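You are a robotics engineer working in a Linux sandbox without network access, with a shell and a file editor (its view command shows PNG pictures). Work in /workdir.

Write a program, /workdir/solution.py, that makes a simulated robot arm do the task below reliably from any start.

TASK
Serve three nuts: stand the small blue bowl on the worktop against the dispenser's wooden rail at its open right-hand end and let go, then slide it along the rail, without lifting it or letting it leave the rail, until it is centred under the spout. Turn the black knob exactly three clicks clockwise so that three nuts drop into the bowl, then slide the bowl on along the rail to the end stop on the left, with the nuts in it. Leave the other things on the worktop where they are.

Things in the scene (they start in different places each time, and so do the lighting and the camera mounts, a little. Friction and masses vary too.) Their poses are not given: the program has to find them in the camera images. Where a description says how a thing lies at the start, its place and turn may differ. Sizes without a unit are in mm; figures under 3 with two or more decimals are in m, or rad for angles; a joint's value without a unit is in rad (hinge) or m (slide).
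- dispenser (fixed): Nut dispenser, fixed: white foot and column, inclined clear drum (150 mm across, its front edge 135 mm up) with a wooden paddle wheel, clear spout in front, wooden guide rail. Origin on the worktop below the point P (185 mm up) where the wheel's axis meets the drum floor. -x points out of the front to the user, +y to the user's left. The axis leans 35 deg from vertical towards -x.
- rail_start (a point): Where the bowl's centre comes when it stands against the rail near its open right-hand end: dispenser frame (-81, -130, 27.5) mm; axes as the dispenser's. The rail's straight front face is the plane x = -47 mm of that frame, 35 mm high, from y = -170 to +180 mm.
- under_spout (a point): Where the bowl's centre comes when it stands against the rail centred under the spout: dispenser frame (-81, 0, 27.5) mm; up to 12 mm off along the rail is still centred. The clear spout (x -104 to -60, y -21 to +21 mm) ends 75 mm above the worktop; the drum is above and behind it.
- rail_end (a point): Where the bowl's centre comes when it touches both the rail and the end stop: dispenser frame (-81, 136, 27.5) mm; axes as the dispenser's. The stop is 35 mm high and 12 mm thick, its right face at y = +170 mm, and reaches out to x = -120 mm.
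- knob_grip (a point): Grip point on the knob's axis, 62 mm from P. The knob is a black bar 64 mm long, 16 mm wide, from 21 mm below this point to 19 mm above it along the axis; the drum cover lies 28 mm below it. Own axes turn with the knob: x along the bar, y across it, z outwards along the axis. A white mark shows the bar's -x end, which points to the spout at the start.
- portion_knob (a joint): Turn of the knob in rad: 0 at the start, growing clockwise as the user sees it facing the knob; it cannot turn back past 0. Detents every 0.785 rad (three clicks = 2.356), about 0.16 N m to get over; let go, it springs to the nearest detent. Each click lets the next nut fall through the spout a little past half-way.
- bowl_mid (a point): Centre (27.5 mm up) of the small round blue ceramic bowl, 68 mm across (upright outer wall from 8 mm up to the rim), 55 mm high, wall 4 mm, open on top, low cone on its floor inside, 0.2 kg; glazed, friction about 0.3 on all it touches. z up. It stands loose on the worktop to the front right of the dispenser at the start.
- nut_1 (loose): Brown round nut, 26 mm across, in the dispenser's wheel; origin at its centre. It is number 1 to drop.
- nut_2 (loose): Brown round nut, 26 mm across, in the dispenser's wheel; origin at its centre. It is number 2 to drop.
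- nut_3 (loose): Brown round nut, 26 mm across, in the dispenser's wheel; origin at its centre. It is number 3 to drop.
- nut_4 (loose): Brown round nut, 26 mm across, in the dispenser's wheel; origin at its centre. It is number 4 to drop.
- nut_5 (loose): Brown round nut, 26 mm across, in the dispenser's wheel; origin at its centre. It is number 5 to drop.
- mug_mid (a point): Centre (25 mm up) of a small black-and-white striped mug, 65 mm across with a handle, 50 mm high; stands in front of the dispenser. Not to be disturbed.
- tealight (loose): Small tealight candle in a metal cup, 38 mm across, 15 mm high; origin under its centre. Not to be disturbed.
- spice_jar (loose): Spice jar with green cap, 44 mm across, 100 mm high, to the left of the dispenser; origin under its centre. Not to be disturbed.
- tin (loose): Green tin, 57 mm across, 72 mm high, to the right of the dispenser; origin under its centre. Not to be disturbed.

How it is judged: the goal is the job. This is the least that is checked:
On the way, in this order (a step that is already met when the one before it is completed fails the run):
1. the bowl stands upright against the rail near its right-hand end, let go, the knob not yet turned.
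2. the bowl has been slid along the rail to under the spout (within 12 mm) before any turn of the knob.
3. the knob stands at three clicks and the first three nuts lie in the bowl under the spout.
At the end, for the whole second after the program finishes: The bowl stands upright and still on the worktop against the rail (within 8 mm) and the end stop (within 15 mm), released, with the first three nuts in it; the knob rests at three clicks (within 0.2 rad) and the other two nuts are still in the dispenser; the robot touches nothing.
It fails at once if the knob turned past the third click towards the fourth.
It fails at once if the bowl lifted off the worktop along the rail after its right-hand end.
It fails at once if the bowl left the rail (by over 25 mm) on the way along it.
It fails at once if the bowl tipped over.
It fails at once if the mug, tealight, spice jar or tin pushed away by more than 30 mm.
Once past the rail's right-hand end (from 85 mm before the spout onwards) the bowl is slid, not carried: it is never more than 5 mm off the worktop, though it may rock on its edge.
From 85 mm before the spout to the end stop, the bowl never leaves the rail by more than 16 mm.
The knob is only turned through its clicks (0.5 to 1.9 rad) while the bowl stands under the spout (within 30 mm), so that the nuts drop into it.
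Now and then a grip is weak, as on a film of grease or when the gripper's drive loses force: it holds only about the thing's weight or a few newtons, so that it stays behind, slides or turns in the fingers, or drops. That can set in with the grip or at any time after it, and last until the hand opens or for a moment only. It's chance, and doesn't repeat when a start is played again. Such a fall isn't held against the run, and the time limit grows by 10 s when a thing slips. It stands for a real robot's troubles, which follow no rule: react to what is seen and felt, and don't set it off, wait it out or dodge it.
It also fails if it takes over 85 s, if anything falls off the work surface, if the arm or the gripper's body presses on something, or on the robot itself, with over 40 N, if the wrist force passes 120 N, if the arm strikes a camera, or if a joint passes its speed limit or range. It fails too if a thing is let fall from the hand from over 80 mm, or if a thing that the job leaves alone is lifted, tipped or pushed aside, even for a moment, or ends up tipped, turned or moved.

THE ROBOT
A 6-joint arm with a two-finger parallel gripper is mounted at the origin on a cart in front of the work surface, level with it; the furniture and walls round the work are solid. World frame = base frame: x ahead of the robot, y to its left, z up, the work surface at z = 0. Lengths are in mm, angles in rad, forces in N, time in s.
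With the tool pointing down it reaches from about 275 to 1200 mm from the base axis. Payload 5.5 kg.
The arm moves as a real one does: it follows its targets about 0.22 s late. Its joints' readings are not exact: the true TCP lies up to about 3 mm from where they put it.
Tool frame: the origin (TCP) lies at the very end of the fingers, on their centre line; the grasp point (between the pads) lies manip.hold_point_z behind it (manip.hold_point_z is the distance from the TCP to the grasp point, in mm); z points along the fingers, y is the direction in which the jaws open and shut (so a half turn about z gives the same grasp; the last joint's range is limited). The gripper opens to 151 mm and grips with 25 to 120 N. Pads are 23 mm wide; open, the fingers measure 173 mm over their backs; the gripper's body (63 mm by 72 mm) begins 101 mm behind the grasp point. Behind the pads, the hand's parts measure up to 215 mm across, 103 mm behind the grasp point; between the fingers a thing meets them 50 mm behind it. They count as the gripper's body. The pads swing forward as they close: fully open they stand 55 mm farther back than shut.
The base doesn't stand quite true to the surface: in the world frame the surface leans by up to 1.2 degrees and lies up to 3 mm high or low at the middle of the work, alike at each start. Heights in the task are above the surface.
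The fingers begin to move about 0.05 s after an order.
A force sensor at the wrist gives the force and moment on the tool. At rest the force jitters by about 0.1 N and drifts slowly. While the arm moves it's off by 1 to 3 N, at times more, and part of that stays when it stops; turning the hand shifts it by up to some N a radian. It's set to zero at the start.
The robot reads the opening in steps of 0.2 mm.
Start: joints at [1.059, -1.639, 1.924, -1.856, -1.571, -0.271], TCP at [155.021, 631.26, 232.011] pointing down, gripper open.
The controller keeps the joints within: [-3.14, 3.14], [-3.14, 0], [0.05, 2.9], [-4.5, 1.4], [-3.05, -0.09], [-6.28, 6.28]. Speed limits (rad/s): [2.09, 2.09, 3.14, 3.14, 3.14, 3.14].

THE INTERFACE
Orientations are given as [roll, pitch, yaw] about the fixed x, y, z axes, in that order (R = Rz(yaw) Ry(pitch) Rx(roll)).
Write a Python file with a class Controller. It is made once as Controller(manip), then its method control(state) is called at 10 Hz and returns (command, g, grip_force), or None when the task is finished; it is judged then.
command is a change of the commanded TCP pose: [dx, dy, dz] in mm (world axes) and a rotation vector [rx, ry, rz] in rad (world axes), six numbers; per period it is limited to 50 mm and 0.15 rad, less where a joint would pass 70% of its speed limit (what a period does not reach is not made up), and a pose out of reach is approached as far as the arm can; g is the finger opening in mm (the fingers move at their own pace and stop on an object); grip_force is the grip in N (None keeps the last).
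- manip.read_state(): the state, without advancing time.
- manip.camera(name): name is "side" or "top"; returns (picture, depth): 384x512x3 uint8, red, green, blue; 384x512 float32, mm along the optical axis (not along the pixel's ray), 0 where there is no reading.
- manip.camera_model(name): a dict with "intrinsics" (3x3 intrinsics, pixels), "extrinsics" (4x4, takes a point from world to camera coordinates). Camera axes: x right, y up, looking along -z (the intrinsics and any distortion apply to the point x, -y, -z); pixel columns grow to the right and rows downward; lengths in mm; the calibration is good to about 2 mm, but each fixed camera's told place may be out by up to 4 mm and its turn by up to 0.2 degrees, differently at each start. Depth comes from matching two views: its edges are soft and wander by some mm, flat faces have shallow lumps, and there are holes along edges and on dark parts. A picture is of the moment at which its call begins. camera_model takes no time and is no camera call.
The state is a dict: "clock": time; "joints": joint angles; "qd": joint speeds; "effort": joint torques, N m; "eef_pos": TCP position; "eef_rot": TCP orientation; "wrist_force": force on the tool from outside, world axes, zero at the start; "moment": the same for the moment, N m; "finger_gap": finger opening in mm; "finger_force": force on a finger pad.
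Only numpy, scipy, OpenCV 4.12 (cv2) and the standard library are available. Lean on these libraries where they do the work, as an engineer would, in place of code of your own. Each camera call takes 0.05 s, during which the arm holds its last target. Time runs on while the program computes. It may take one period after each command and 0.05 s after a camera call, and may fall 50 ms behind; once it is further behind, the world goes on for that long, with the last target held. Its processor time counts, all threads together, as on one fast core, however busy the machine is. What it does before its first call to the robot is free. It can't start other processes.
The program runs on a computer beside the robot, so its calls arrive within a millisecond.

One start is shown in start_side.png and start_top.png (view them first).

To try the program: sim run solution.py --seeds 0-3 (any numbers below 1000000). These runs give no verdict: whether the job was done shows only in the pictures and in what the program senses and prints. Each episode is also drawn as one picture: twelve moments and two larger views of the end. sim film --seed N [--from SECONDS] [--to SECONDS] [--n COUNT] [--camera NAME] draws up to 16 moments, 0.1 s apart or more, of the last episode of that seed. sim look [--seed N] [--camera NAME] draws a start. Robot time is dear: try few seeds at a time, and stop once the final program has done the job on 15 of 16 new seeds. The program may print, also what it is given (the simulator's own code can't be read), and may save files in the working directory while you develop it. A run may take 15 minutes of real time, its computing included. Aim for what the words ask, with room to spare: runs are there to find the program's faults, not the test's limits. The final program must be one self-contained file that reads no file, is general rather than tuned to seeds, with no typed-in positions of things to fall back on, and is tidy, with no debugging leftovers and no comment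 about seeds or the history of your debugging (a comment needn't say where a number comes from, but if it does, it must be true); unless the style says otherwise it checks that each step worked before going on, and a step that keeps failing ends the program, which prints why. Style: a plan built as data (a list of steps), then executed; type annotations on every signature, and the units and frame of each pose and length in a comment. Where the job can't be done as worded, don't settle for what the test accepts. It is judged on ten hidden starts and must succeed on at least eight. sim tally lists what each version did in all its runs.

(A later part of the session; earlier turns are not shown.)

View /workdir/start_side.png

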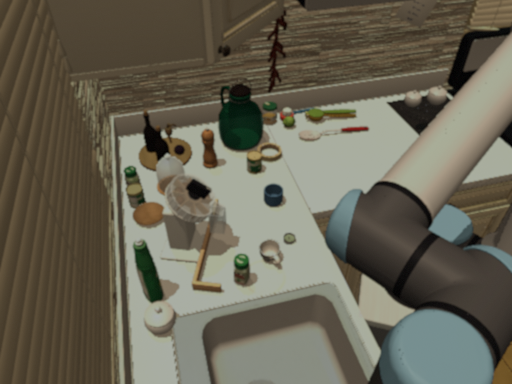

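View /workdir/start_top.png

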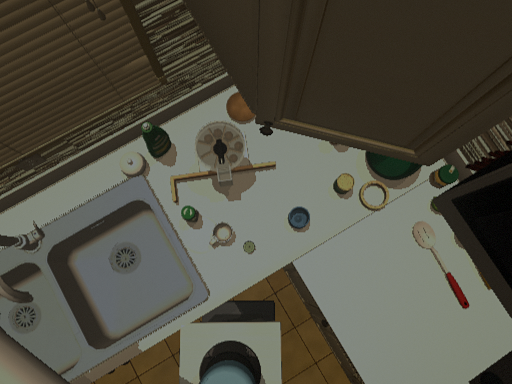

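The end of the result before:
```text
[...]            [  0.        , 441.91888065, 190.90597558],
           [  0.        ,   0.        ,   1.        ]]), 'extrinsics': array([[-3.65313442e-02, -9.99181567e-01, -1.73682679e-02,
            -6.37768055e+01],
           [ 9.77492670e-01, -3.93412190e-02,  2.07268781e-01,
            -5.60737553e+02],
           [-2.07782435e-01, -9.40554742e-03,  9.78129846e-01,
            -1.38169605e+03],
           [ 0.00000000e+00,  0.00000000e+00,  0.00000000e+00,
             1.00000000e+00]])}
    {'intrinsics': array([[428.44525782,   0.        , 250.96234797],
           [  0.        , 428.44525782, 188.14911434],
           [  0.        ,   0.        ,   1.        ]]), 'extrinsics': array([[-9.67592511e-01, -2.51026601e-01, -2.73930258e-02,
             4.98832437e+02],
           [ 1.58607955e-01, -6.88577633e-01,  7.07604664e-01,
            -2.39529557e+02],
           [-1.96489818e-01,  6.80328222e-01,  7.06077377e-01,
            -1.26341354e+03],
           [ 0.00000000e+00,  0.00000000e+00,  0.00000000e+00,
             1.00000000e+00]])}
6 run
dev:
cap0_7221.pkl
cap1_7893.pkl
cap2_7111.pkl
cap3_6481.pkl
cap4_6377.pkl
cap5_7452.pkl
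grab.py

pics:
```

```bash
cd /workdir; cat > dev/v.py <<'E'
import numpy as np, pickle, glob, cv2
fs=sorted(glob.glob('dev/cap*.pkl'))
def cloud(dep,m):
    K=m['intrinsics'];E=np.linalg.inv(m['extrinsics'])
    v,u=np.mgrid[:384,:512]
    x=(u-K[0,2])/K[0,0]*dep;y=(v-K[1,2])/K[1,1]*dep
    P=np.stack([x,-y,-dep],-1)@E[:3,:3].T+E[:3,3]
    return P
if __name__=='__main__':
  for c,box in (('top',(130,90,390,290)),('side',(110,120,330,320))):
    ims=[];zs=[]
    for f in fs:
        d=pickle.load(open(f,'rb'))
        im,dep=d[c][0]
        print(c,np.linalg.inv(d[c+'_m']['extrinsics'])[:3,3], np.nanstd([x[1] for x in d[c]],0)[200:260,240:280].mean())
        P=cloud(dep,d[c+'_m'])
        z=cv2.applyColorMap(np.clip((P[...,2]+20)/260*255,0,255).astype('u1'),cv2.COLORMAP_TURBO);z[dep==0]=0
        x0,y0,x1,y1=box
        ims.append(cv2.resize(im[y0:y1,x0:x1,::-1],None,fx=2.5,fy=2.5,interpolation=cv2.INTER_CUBIC))
        zs.append(cv2.resize(z[y0:y1,x0:x1],None,fx=2.5,fy=2.5,interpolation=cv2.INTER_NEAREST))
    cv2.imwrite(f'dev/{c}.png',np.vstack([np.hstack(ims[:3]),np.hstack(ims[3:6])]))
    cv2.imwrite(f'dev/{c}z.png',np.vstack([np.hstack(zs[:3]),np.hstack(zs[3:6])]))
E
python3 dev/v.py
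```

View /workdir/dev/top.png

View /workdir/dev/topz.png

View /workdir/dev/side.png

View /workdir/dev/sidez.png

```text
top [ 283.16588878 -104.87630493 1461.79237312] 9.5357895
top [ 283.34519711  -97.45651202 1439.9196366 ] 13.879598
top [ 281.07093874  -86.05166403 1442.95362334] 72.26467
top [ 267.64487934 -104.38885442 1466.33270783] 15.434589
top [ 258.69482563  -98.78031512 1466.59384511] 46.643112
top [ 285.14602225  -98.92465659 1437.38588597] 31.139593
side [ 242.434825    820.0998404  1081.29174938] 49.64672
side [ 260.22790879  829.60996045 1090.48983579] 18.837778
side [ 242.8918354   824.72724948 1067.31449886] 46.44143
side [ 264.7973544   823.39786842 1085.17490671] 37.00729
side [ 272.40992634  819.8214046  1075.22448118] 21.895016
side [ 249.33353     831.56244275 1090.933047  ] 45.09224
```

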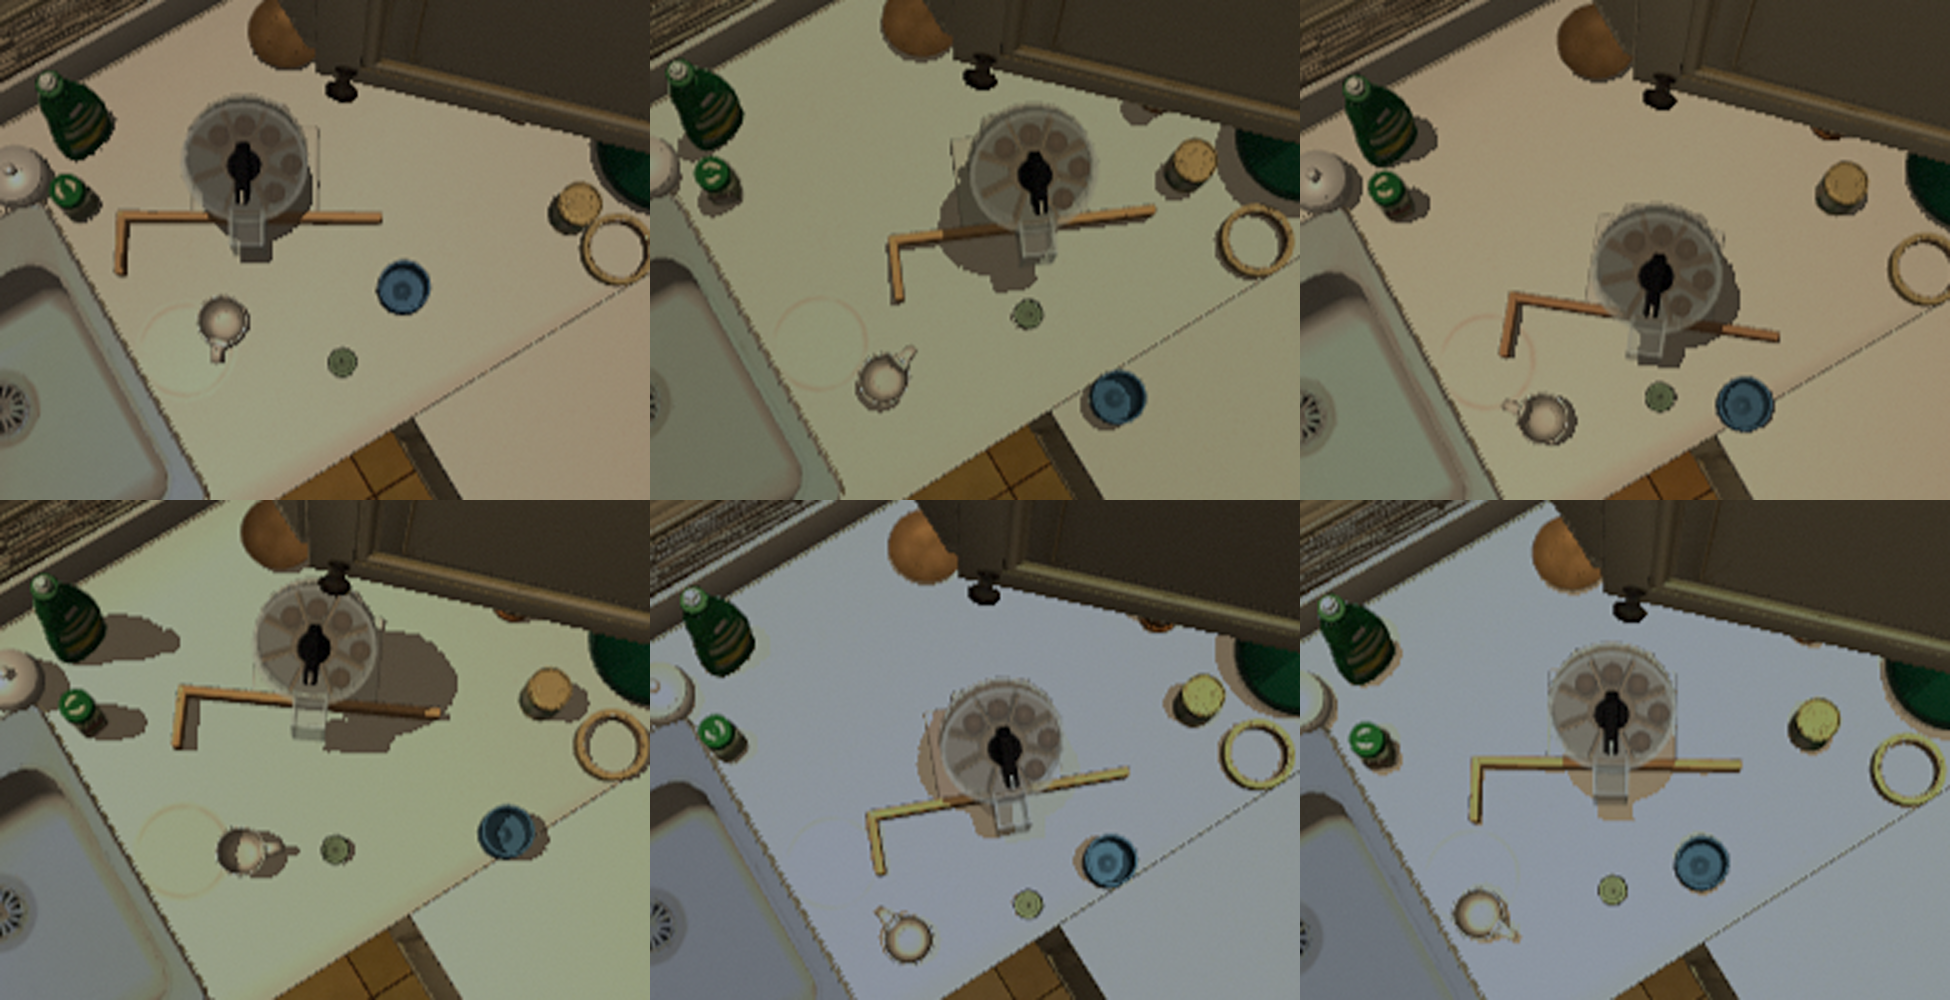

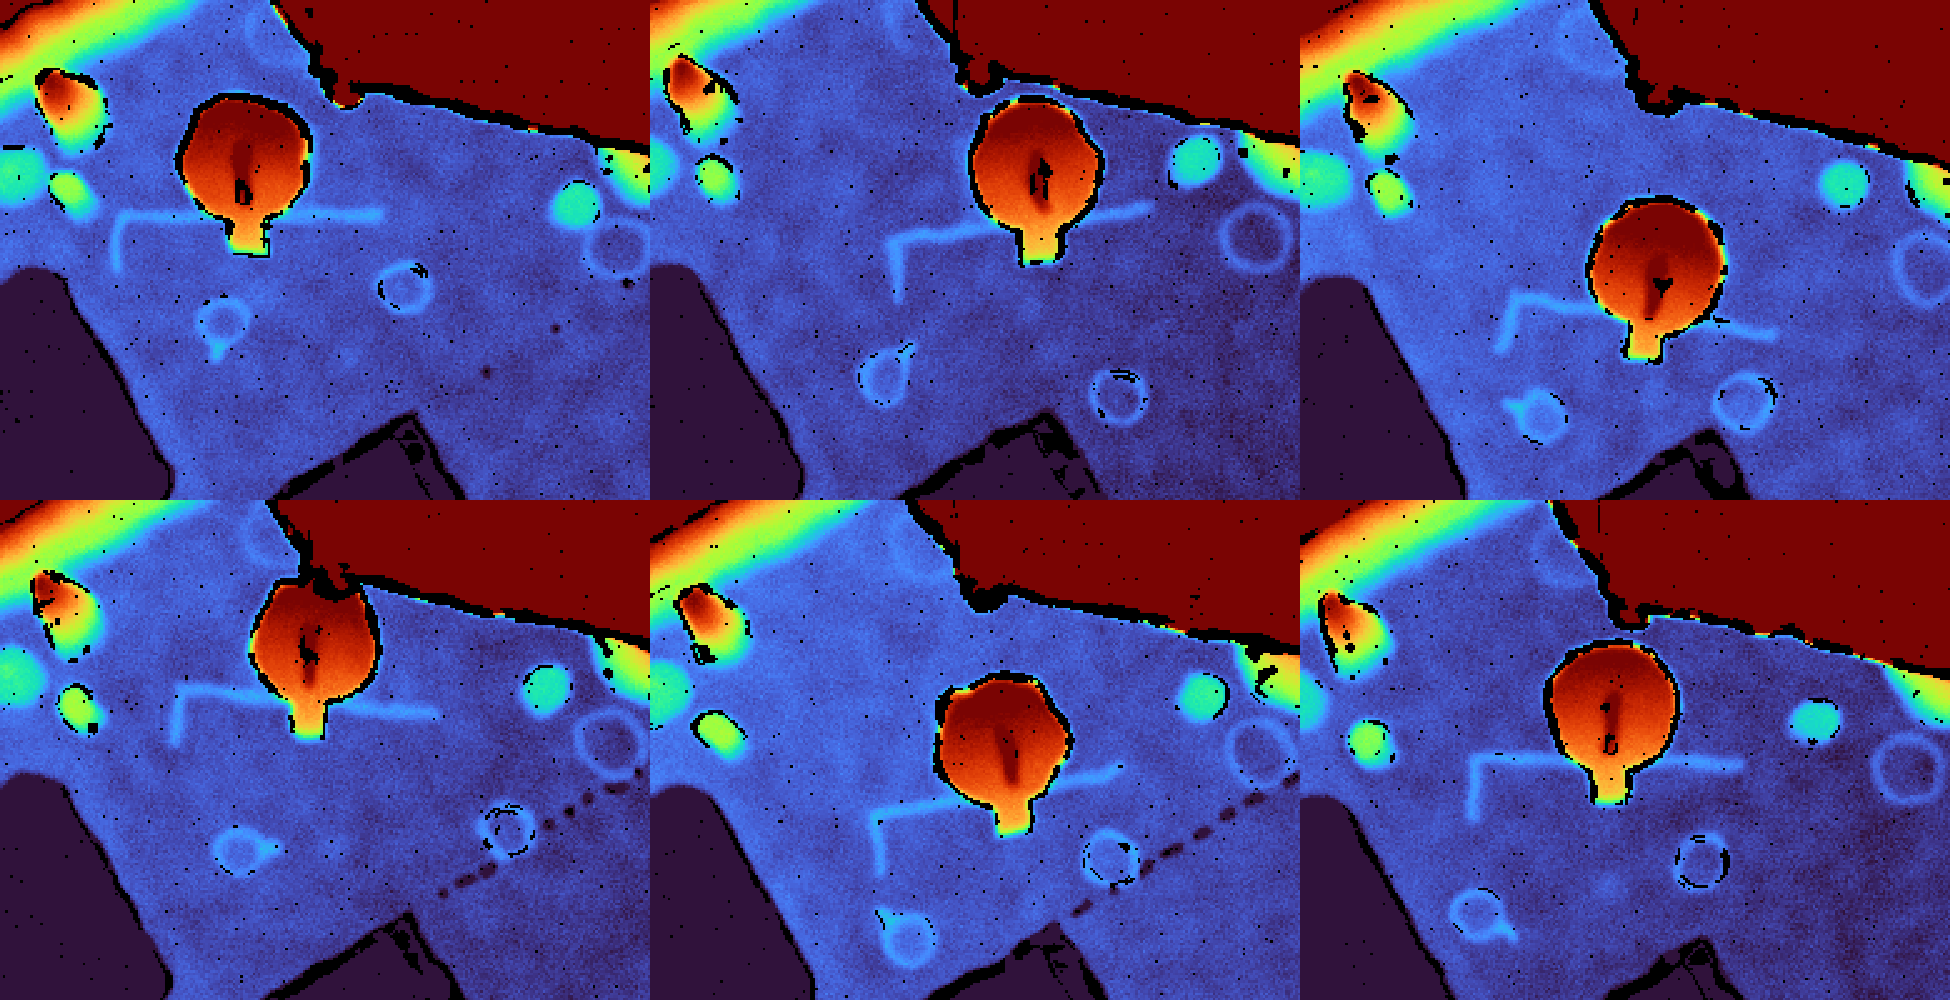

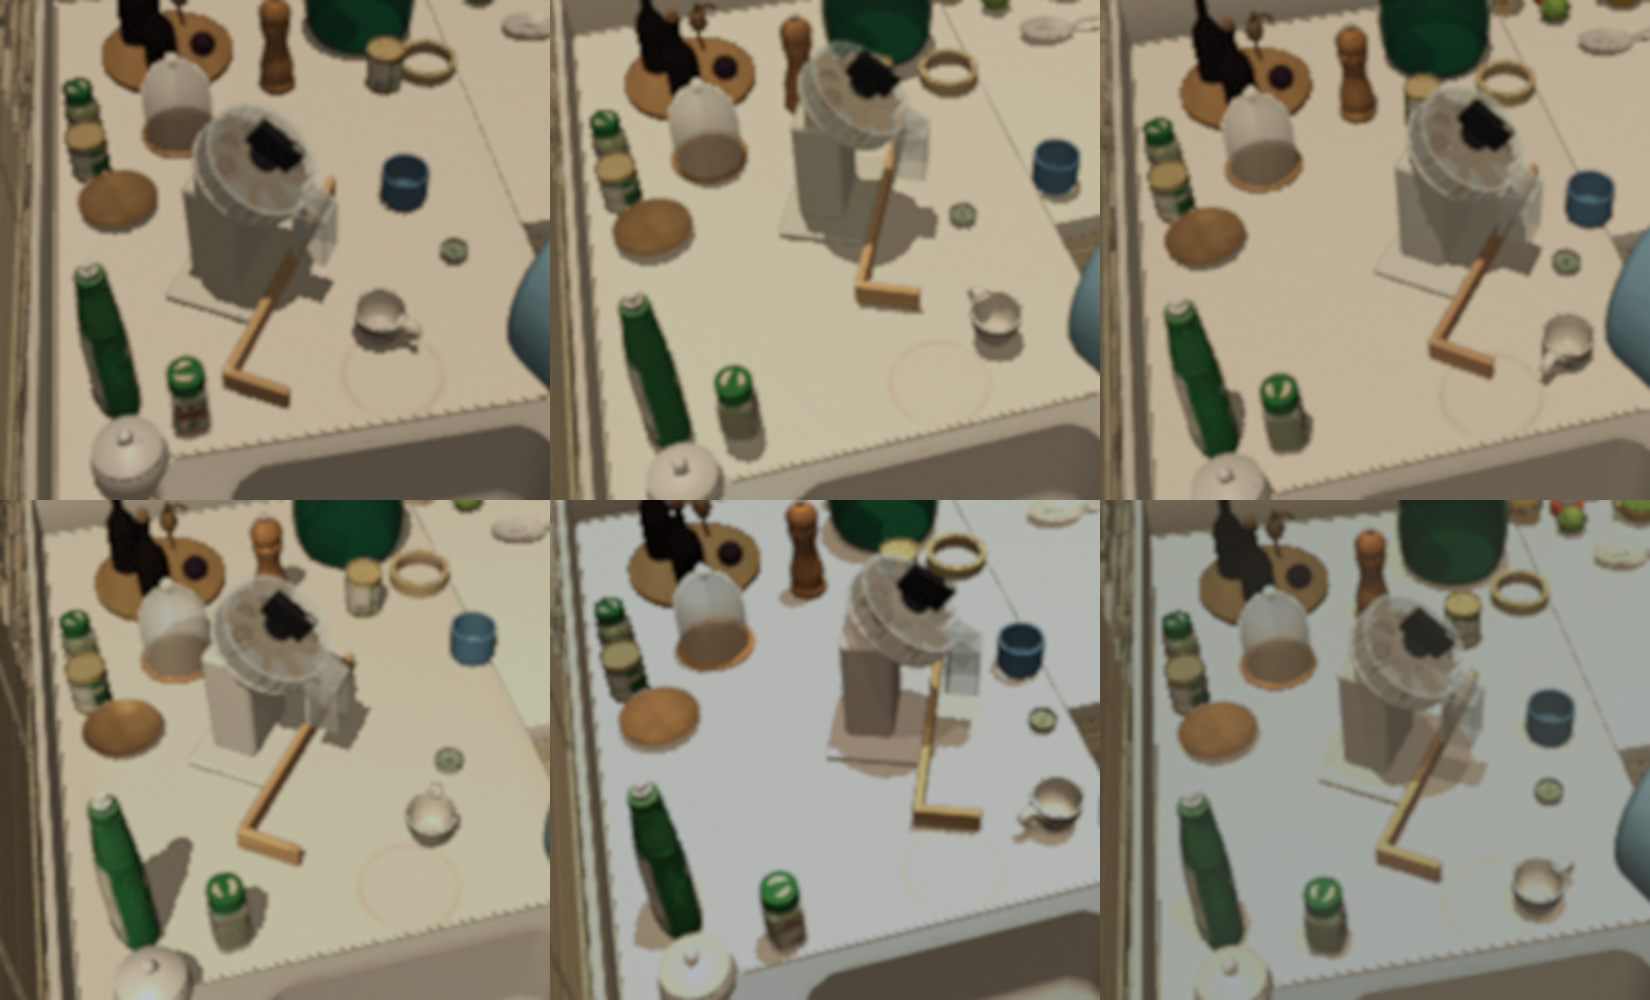

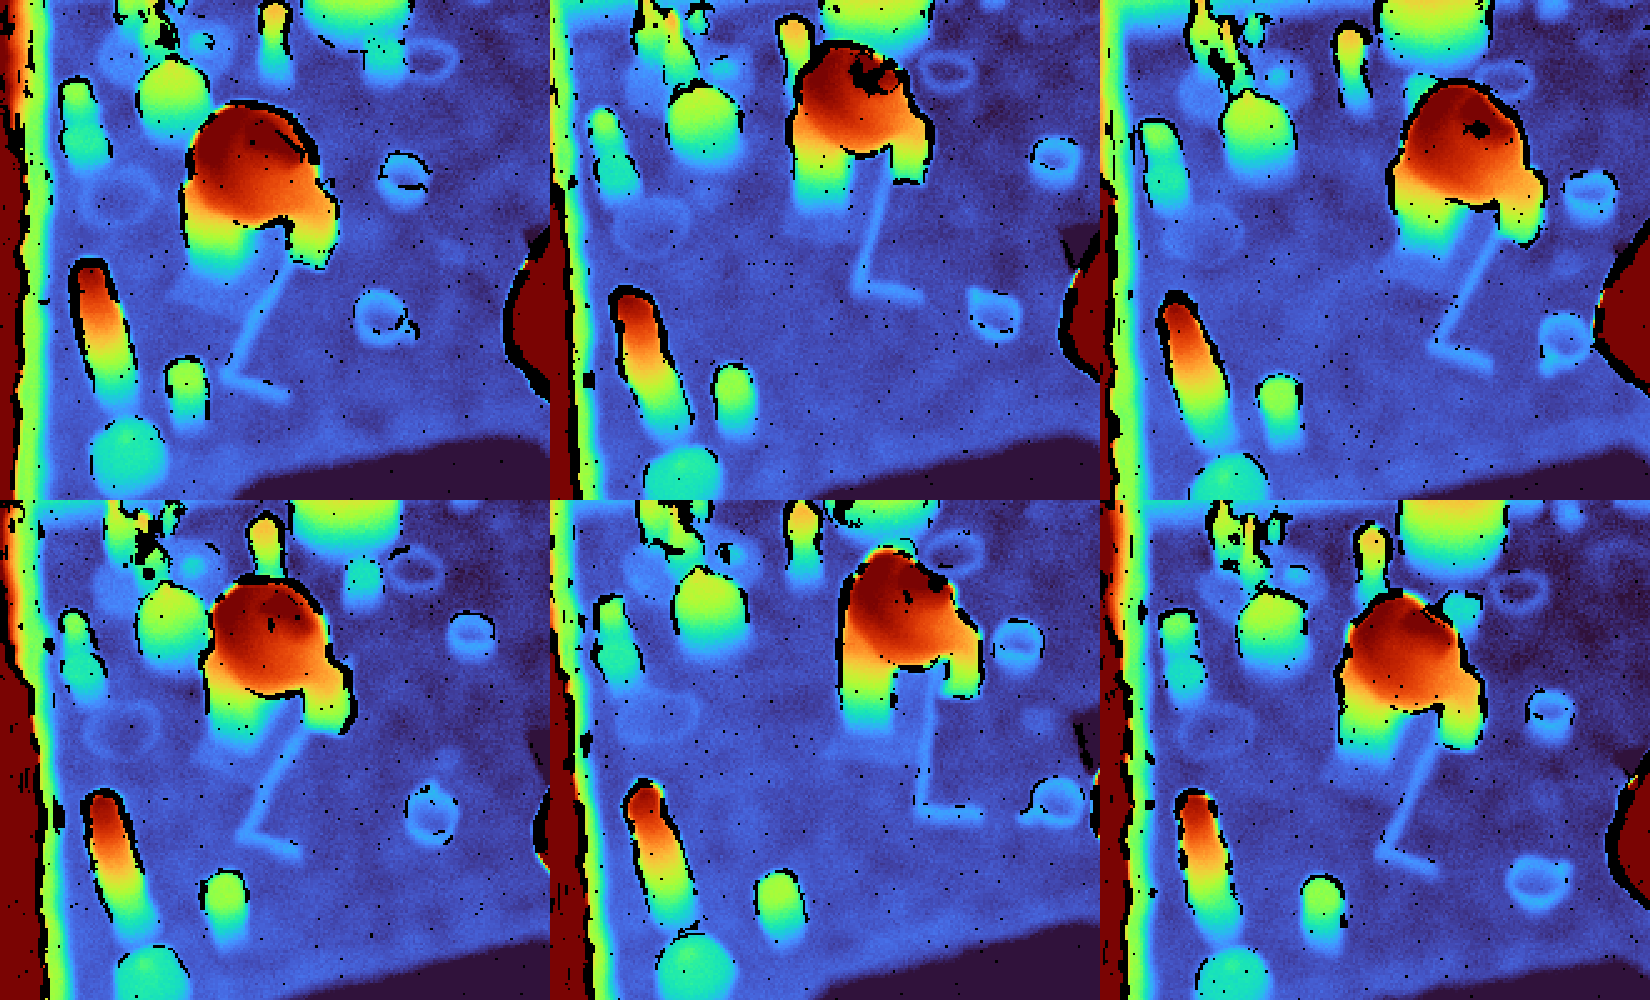

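```bash
cd /workdir; cat > dev/kin.py <<'E'
import numpy as np
from scipy.spatial.transform import Rotation as R
D=[180.7,0,0,174.15,119.85,116.55];A=[0,-612.7,-571.55,0,0,0];AL=[np.pi/2,0,0,np.pi/2,-np.pi/2,0]
def fk(q,tool=0):
    T=np.diag([-1.,-1,1,1]);Ts=[T]
    for t,d,a,al in zip(q,D,A,AL):
        c,s,ca,sa=np.cos(t),np.sin(t),np.cos(al),np.sin(al)
        T=T@np.array([[c,-s*ca,s*sa,a*c],[s,c*ca,-c*sa,a*s],[0,sa,ca,d],[0,0,0,1]]);Ts.append(T)
    return Ts
if __name__=='__main__':
    np.set_printoptions(precision=3,suppress=True)
    for T in fk([1.05899281, -1.63870377,  1.92421368, -1.85629725, -1.57080089,-0.27101885]): print(T[:3,3])
    print(T, R.from_euler('xyz',[np.pi,0,1.33]).as_matrix())
E
python3 dev/kin.py
cat > dev/v2.py <<'E'
from v import *
d=pickle.load(open(fs[2],'rb'))
H=np.full((700,700),-100.)
for c in ('top','side'):
    P=cloud(d[c][0][1],d[c+'_m'])[d[c][0][1]>0]
    i=((1200-P[:,0])/2).astype(int);j=((700-P[:,1])/2).astype(int)
    k=(i>=0)&(i<700)&(j>=0)&(j<700)
    np.maximum.at(H,(i[k],j[k]),P[k,2])
H=cv2.dilate(H,np.ones((2,2)))
z=cv2.applyColorMap(np.clip((H+100)/1000*255,0,255).astype('u1'),cv2.COLORMAP_TURBO)
for t in range(0,700,50): cv2.line(z,(t,0),(t,700),(90,90,90));cv2.line(z,(0,t),(700,t),(90,90,90));cv2.putText(z,str(1200-2*t),(0,t),0,.4,(255,255,255));cv2.putText(z,str(700-2*t),(t,10),0,.4,(255,255,255))
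cv2.imwrite('dev/H.png',cv2.resize(z,None,fx=1.5,fy=1.5))
d=pickle.load(open(fs[0],'rb'))
im=np.mean([x[0] for x in d['top']],0)
a=cv2.resize(np.clip(im[120:210,170:300,::-1]*1.4,0,255).astype('u1'),None,fx=8,fy=8,interpolation=cv2.INTER_CUBIC)
im=np.mean([x[0] for x in d['side']],0)
b=cv2.resize(np.clip(im[155:245,160:290,::-1]*1.2,0,255).astype('u1'),None,fx=8,fy=8,interpolation=cv2.INTER_CUBIC)
cv2.imwrite('dev/zoom.png',np.vstack([a,b]))
E
PYTHONPATH=dev python3 dev/v2.py
```

View /workdir/dev/H.png

View /workdir/dev/zoom.png

```text
[0. 0. 0.]
[  0.    0.  180.7]
[-20.361 -36.248 791.988]
[248.224 441.893 631.013]
[ 96.389 527.183 631.013]
[155.086 631.676 631.012]
[155.086 631.674 514.462]
[[  0.971  -0.238  -0.    155.086]
 [ -0.238  -0.971  -0.    631.674]
 [  0.      0.     -1.    514.462]
 [  0.      0.      0.      1.   ]] [[ 0.238  0.971  0.   ]
 [ 0.971 -0.238 -0.   ]
 [ 0.     0.    -1.   ]]
Traceback (most recent call last):
  File "/workdir/dev/v2.py", line 1, in <module>
    from v import *
  File "/workdir/dev/v.py", line 1, in <module>
    import numpy as np, pickle, glob, cv2
ModuleNotFoundError: No module named 'cv2'
```

```text
The path /workdir/dev/H.png does not exist. Please provide a valid path.
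```

```text
The path /workdir/dev/zoom.png does not exist. Please provide a valid path.
```

```bash
cd /workdir; python3 dev/v2.py
```

View /workdir/dev/H.png

View /workdir/dev/zoom.png

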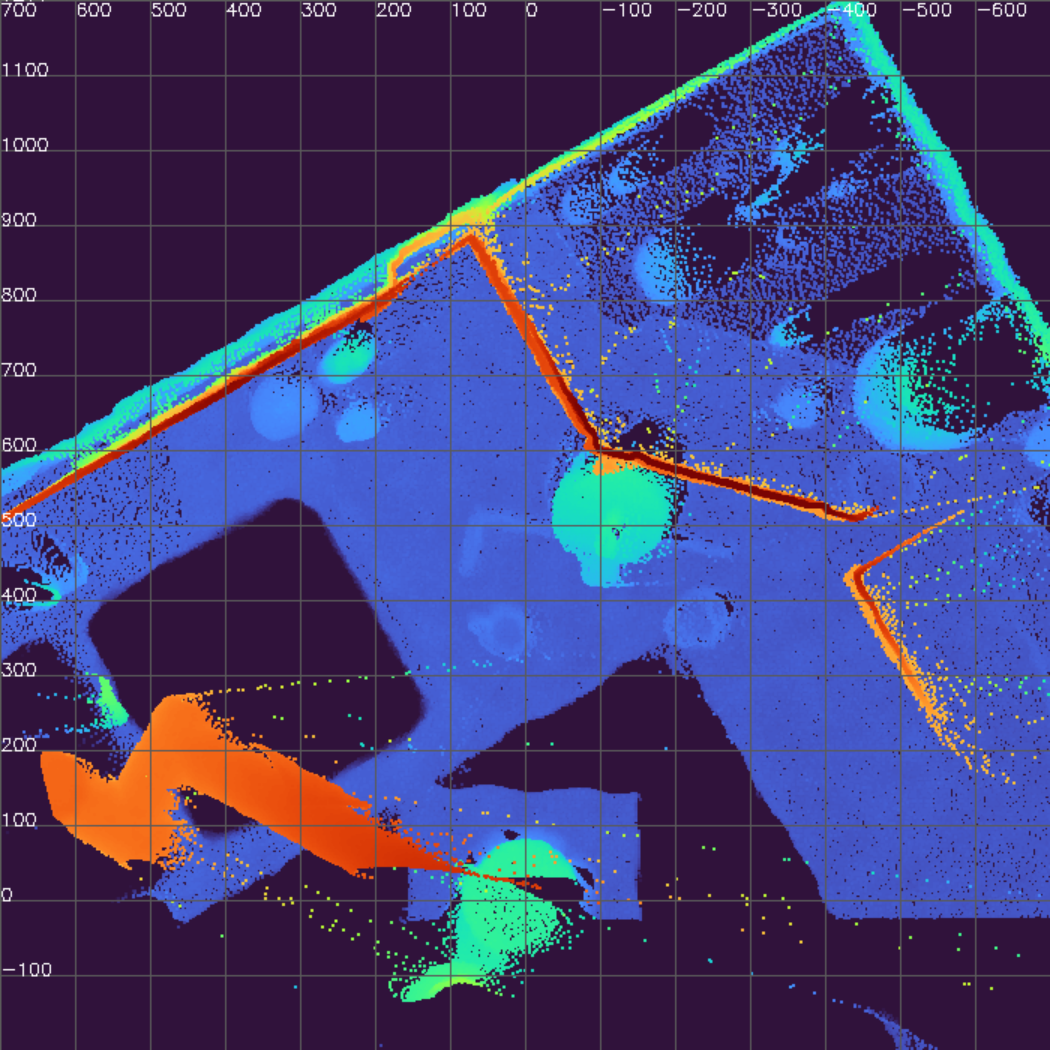

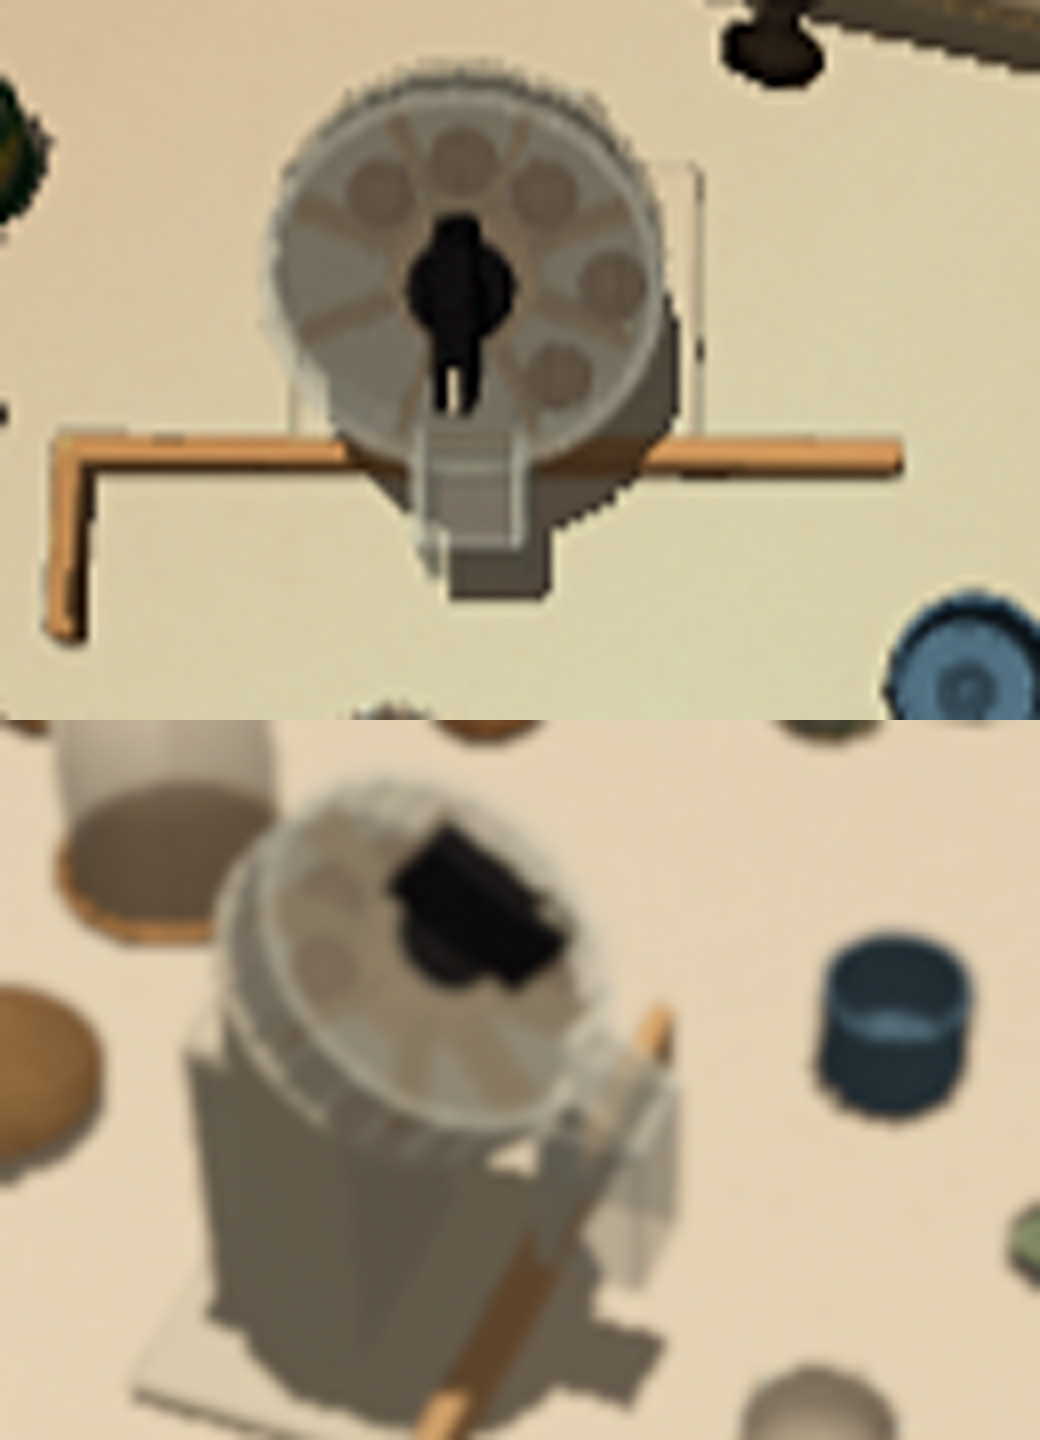

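```bash
cd /workdir; cat >> dev/kin.py <<'E'
from scipy.optimize import least_squares
TOOL=np.eye(4);TOOL[:3,:3]=R.from_euler('z',-np.pi/2).as_matrix();TOOL[2,3]=282.45
Q0=np.array([1.059,-1.639,1.924,-1.856,-1.571,-0.271])
def tcp(q): return fk(q)[-1]@TOOL
def ik(p,Rm,q0):
    def f(q):
        T=tcp(q);return np.r_[T[:3,3]-p,300*R.from_matrix(T[:3,:3]@Rm.T).as_rotvec()]
    r=least_squares(f,q0);return r.x,r.cost
def caps(q):
    T=fk(q);P=[t[:3,3] for t in T];n=T[1][:3,2]
    t=tcp(q);z=t[:3,2]
    return dict(base=(P[0],P[1]+[0,0,30],85),sh=(P[1]+46*n,P[1]+206*n,78),up=(P[1]+176*n,P[2]+176*n,60),
     fore=(P[2]+39*n,P[3]+39*n,45),w1=(P[3]+19*n,P[3]+159*n,50),w2=(P[4]-30*T[4][:3,2],P[5]+10*T[4][:3,2],46),w3=(P[5]-10*z,P[6],46),grip=(P[6],t[:3,3]-120*z,48))
def cd(a,b):
    s=np.linspace(0,1,25)[:,None];A=a[0]+s*(a[1]-a[0]);B=b[0]+s*(b[1]-b[0])
    return np.linalg.norm(A[:,None]-B[None],axis=2).min()-a[2]-b[2]
def selfclear(q):
    c=caps(q);return min((cd(c[a],c[b]),a,b) for a,b in [(a,b) for a in ('base','sh','up') for b in ('w1','w2','w3','grip')]+[('fore','grip'),('fore','w3'),('fore','sh'),('fore','base')])
E
cat > dev/k2.py <<'E'
from kin import *
np.set_printoptions(precision=2,suppress=True)
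print(tcp(Q0))
base=R.from_euler('xyz',[np.pi,0,0])
for b,g in [(25,0),(30,0),(35,0),(25,15),(30,15),(30,25),(35,25),(30,35)]:
    w=(1e9,);qm=0
    for dx,dy,yaw in [(520,-30,0.2),(520,-30,-0.2),(520,-130,0.2),(520,-130,-.2)]:
        Z=R.from_euler('z',yaw)
        Rm=(Z*R.from_euler('y',-b,degrees=True)*R.from_euler('x',g,degrees=True)*base).as_matrix()
        q=np.array([-.9,-1.9,2.6,-2.3,-1.57,-.9])
        for y in (-190,-100,0,100):
            q,c=ik(np.array([dx,dy,0])+Z.apply([-105,y,15]),Rm,q)
            s=selfclear(q);qm=max(qm,q[2])
            if s[0]<w[0]: w=(*s,dx,dy,yaw,y,q.copy(),c)
    print(b,g,Rm[:,2],qm,w)
for dx,dy,yaw in [(520,-30,0.2),(520,-30,-0.2),(520,-130,0.2),(520,-130,-.2)]:
  for back in (0,80):
    Z=R.from_euler('z',yaw);Rm=(Z*R.from_euler('y',-35,degrees=True)*base).as_matrix()
    q,c=ik(np.array([dx,dy,0])+Z.apply([-35.6,0,236])-back*Rm[:,2],Rm,np.array([-.9,-1.9,2.6,-2.3,-1.57,-.9]));print(q,c,selfclear(q))
E
python3 dev/k2.py
cat > dev/v3.py <<'E'
from v import *
rows=[]
for c,box in (('top',(150,110,330,270)),('side',(150,150,300,310))):
    A=[];B=[]
    for f in fs[:6]:
        d=pickle.load(open(f,'rb'))
        im=np.mean([x[0] for x in d[c][:2]],0);P=cloud(d[c][0][1],d[c+'_m'])
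        t=np.median(im[(abs(P[...,2])<10)&(P[...,0]>350)&(P[...,0]<700)&(abs(P[...,1]+100)<300)],0);print(t)
        n=(im+4)/(t+4);L=np.log(n[...,0]/n[...,2])
        x0,y0,x1,y1=box
        A.append(cv2.resize(cv2.applyColorMap(np.clip(128+L*110,0,255).astype('u1'),cv2.COLORMAP_TURBO)[y0:y1,x0:x1],(330,330),interpolation=0))
        B.append(cv2.resize(cv2.applyColorMap(np.clip(128+(n[...,0]-n[...,2])*200,0,255).astype('u1'),cv2.COLORMAP_TURBO)[y0:y1,x0:x1],(330,330),interpolation=0))
    rows+=[np.hstack(A),np.hstack(B)]
cv2.imwrite('dev/ev.png',np.vstack(rows))
E
python3 dev/v3.py
```

View /workdir/dev/ev.png

```text
[[  0.24   0.97   0.   155.14]
 [  0.97  -0.24   0.   631.62]
 [  0.     0.    -1.   232.3 ]
 [  0.     0.     0.     1.  ]]
25 0 [ 0.41 -0.08 -0.91] 2.8679778352736083 (np.float64(6.499902209094472), 'base', 'w1', 520, -30, -0.2, 0, array([-0.66, -2.3 ,  2.87, -2.53, -1.38, -0.42]), np.float64(6.36392197982967e-25))
30 0 [ 0.49 -0.1  -0.87] 2.930651297623404 (np.float64(-30.814323987418504), 'base', 'w1', 520, -30, -0.2, 0, array([-0.76, -2.47,  2.93, -2.49, -1.3 , -0.49]), np.float64(1.4495280220479412e-26))
35 0 [ 0.56 -0.11 -0.82] 2.9813319382153205 (np.float64(-58.94975661180706), 'sh', 'grip', 520, -30, 0.2, 100, array([-1.56, -3.36,  2.79, -0.86, -0.97, -1.8 ]), np.float64(0.3317983348572143))
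25 15 [ 0.45  0.17 -0.88] 2.865084462212821 (np.float64(8.212500847968613), 'base', 'w1', 520, -30, -0.2, 100, array([-0.66, -2.3 ,  2.87, -2.41, -1.14, -0.46]), np.float64(5.943191562481582e-24))
30 15 [ 0.52  0.16 -0.84] 2.923733098572045 (np.float64(-26.92152295400119), 'base', 'w1', 520, -30, -0.2, 100, array([-0.75, -2.46,  2.92, -2.35, -1.08, -0.54]), np.float64(1.0706925675093996e-26))
30 25 [ 0.53  0.32 -0.78] 2.893596892542288 (np.float64(-10.744135706201803), 'base', 'w1', 520, -30, -0.2, 100, array([-1.04, -2.55,  2.89, -1.91, -0.9 , -0.96]), np.float64(9.455668948721782e-26))
35 25 [ 0.59  0.31 -0.74] 2.908613807567633 (np.float64(-19.652047473343842), 'base', 'w1', 520, -30, -0.2, 100, array([-1.2 , -2.84,  2.91, -1.54, -0.84, -1.18]), np.float64(7.346459200693372e-27))
30 35 [ 0.52  0.48 -0.71] 2.8587174858671847 (np.float64(11.25099012468445), 'base', 'w1', 520, -30, -0.2, 100, array([-1.18, -2.34,  2.86, -1.76, -0.85, -1.27]), np.float64(1.0468319482627604e-26))
[-1.   -2.46  2.52 -1.88 -1.01 -1.12] 4.764953432367026e-27 (np.float64(85.87980559845786), 'fore', 'w3')
[-1.24 -2.59  2.39 -1.46 -0.97 -1.41] 1.9854137995367143e-26 (np.float64(85.61454545380491), 'fore', 'w3')
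[-0.64 -2.45  2.58 -2.26 -1.32 -0.37] 2.4512445865579133e-26 (np.float64(88.07240952226823), 'fore', 'w3')
[-0.78 -2.64  2.48 -1.94 -1.25 -0.49] 1.891397316789658e-24 (np.float64(87.55365465557858), 'fore', 'w3')
[-1.19 -2.32  2.46 -1.84 -0.97 -1.35] 8.868765803434754e-24 (np.float64(85.6481926275338), 'fore', 'w3')
[-1.37 -2.42  2.34 -1.49 -0.96 -1.57] 1.9233551439633851e-26 (np.float64(85.57625760921857), 'fore', 'w3')
[-0.98 -2.43  2.56 -2.15 -1.15 -0.68] 1.1830503403250624e-23 (np.float64(86.86388553183949), 'fore', 'w3')
[-1.18 -2.62  2.45 -1.77 -1.07 -0.89] 1.5265823131681652e-26 (np.float64(86.30853121069171), 'fore', 'w3')
[154.5 147.  121. ]
[142.5 142.  113. ]
[157. 145. 116.]
[150.5 158.  128. ]
[139.  147.  153.5]
[140. 149. 157.]
[190. 174. 149.]
[195. 185. 158.]
[190. 175. 150.]
[190. 183. 157.]
[178.5 182.  178.5]
[161. 166. 160.]
```

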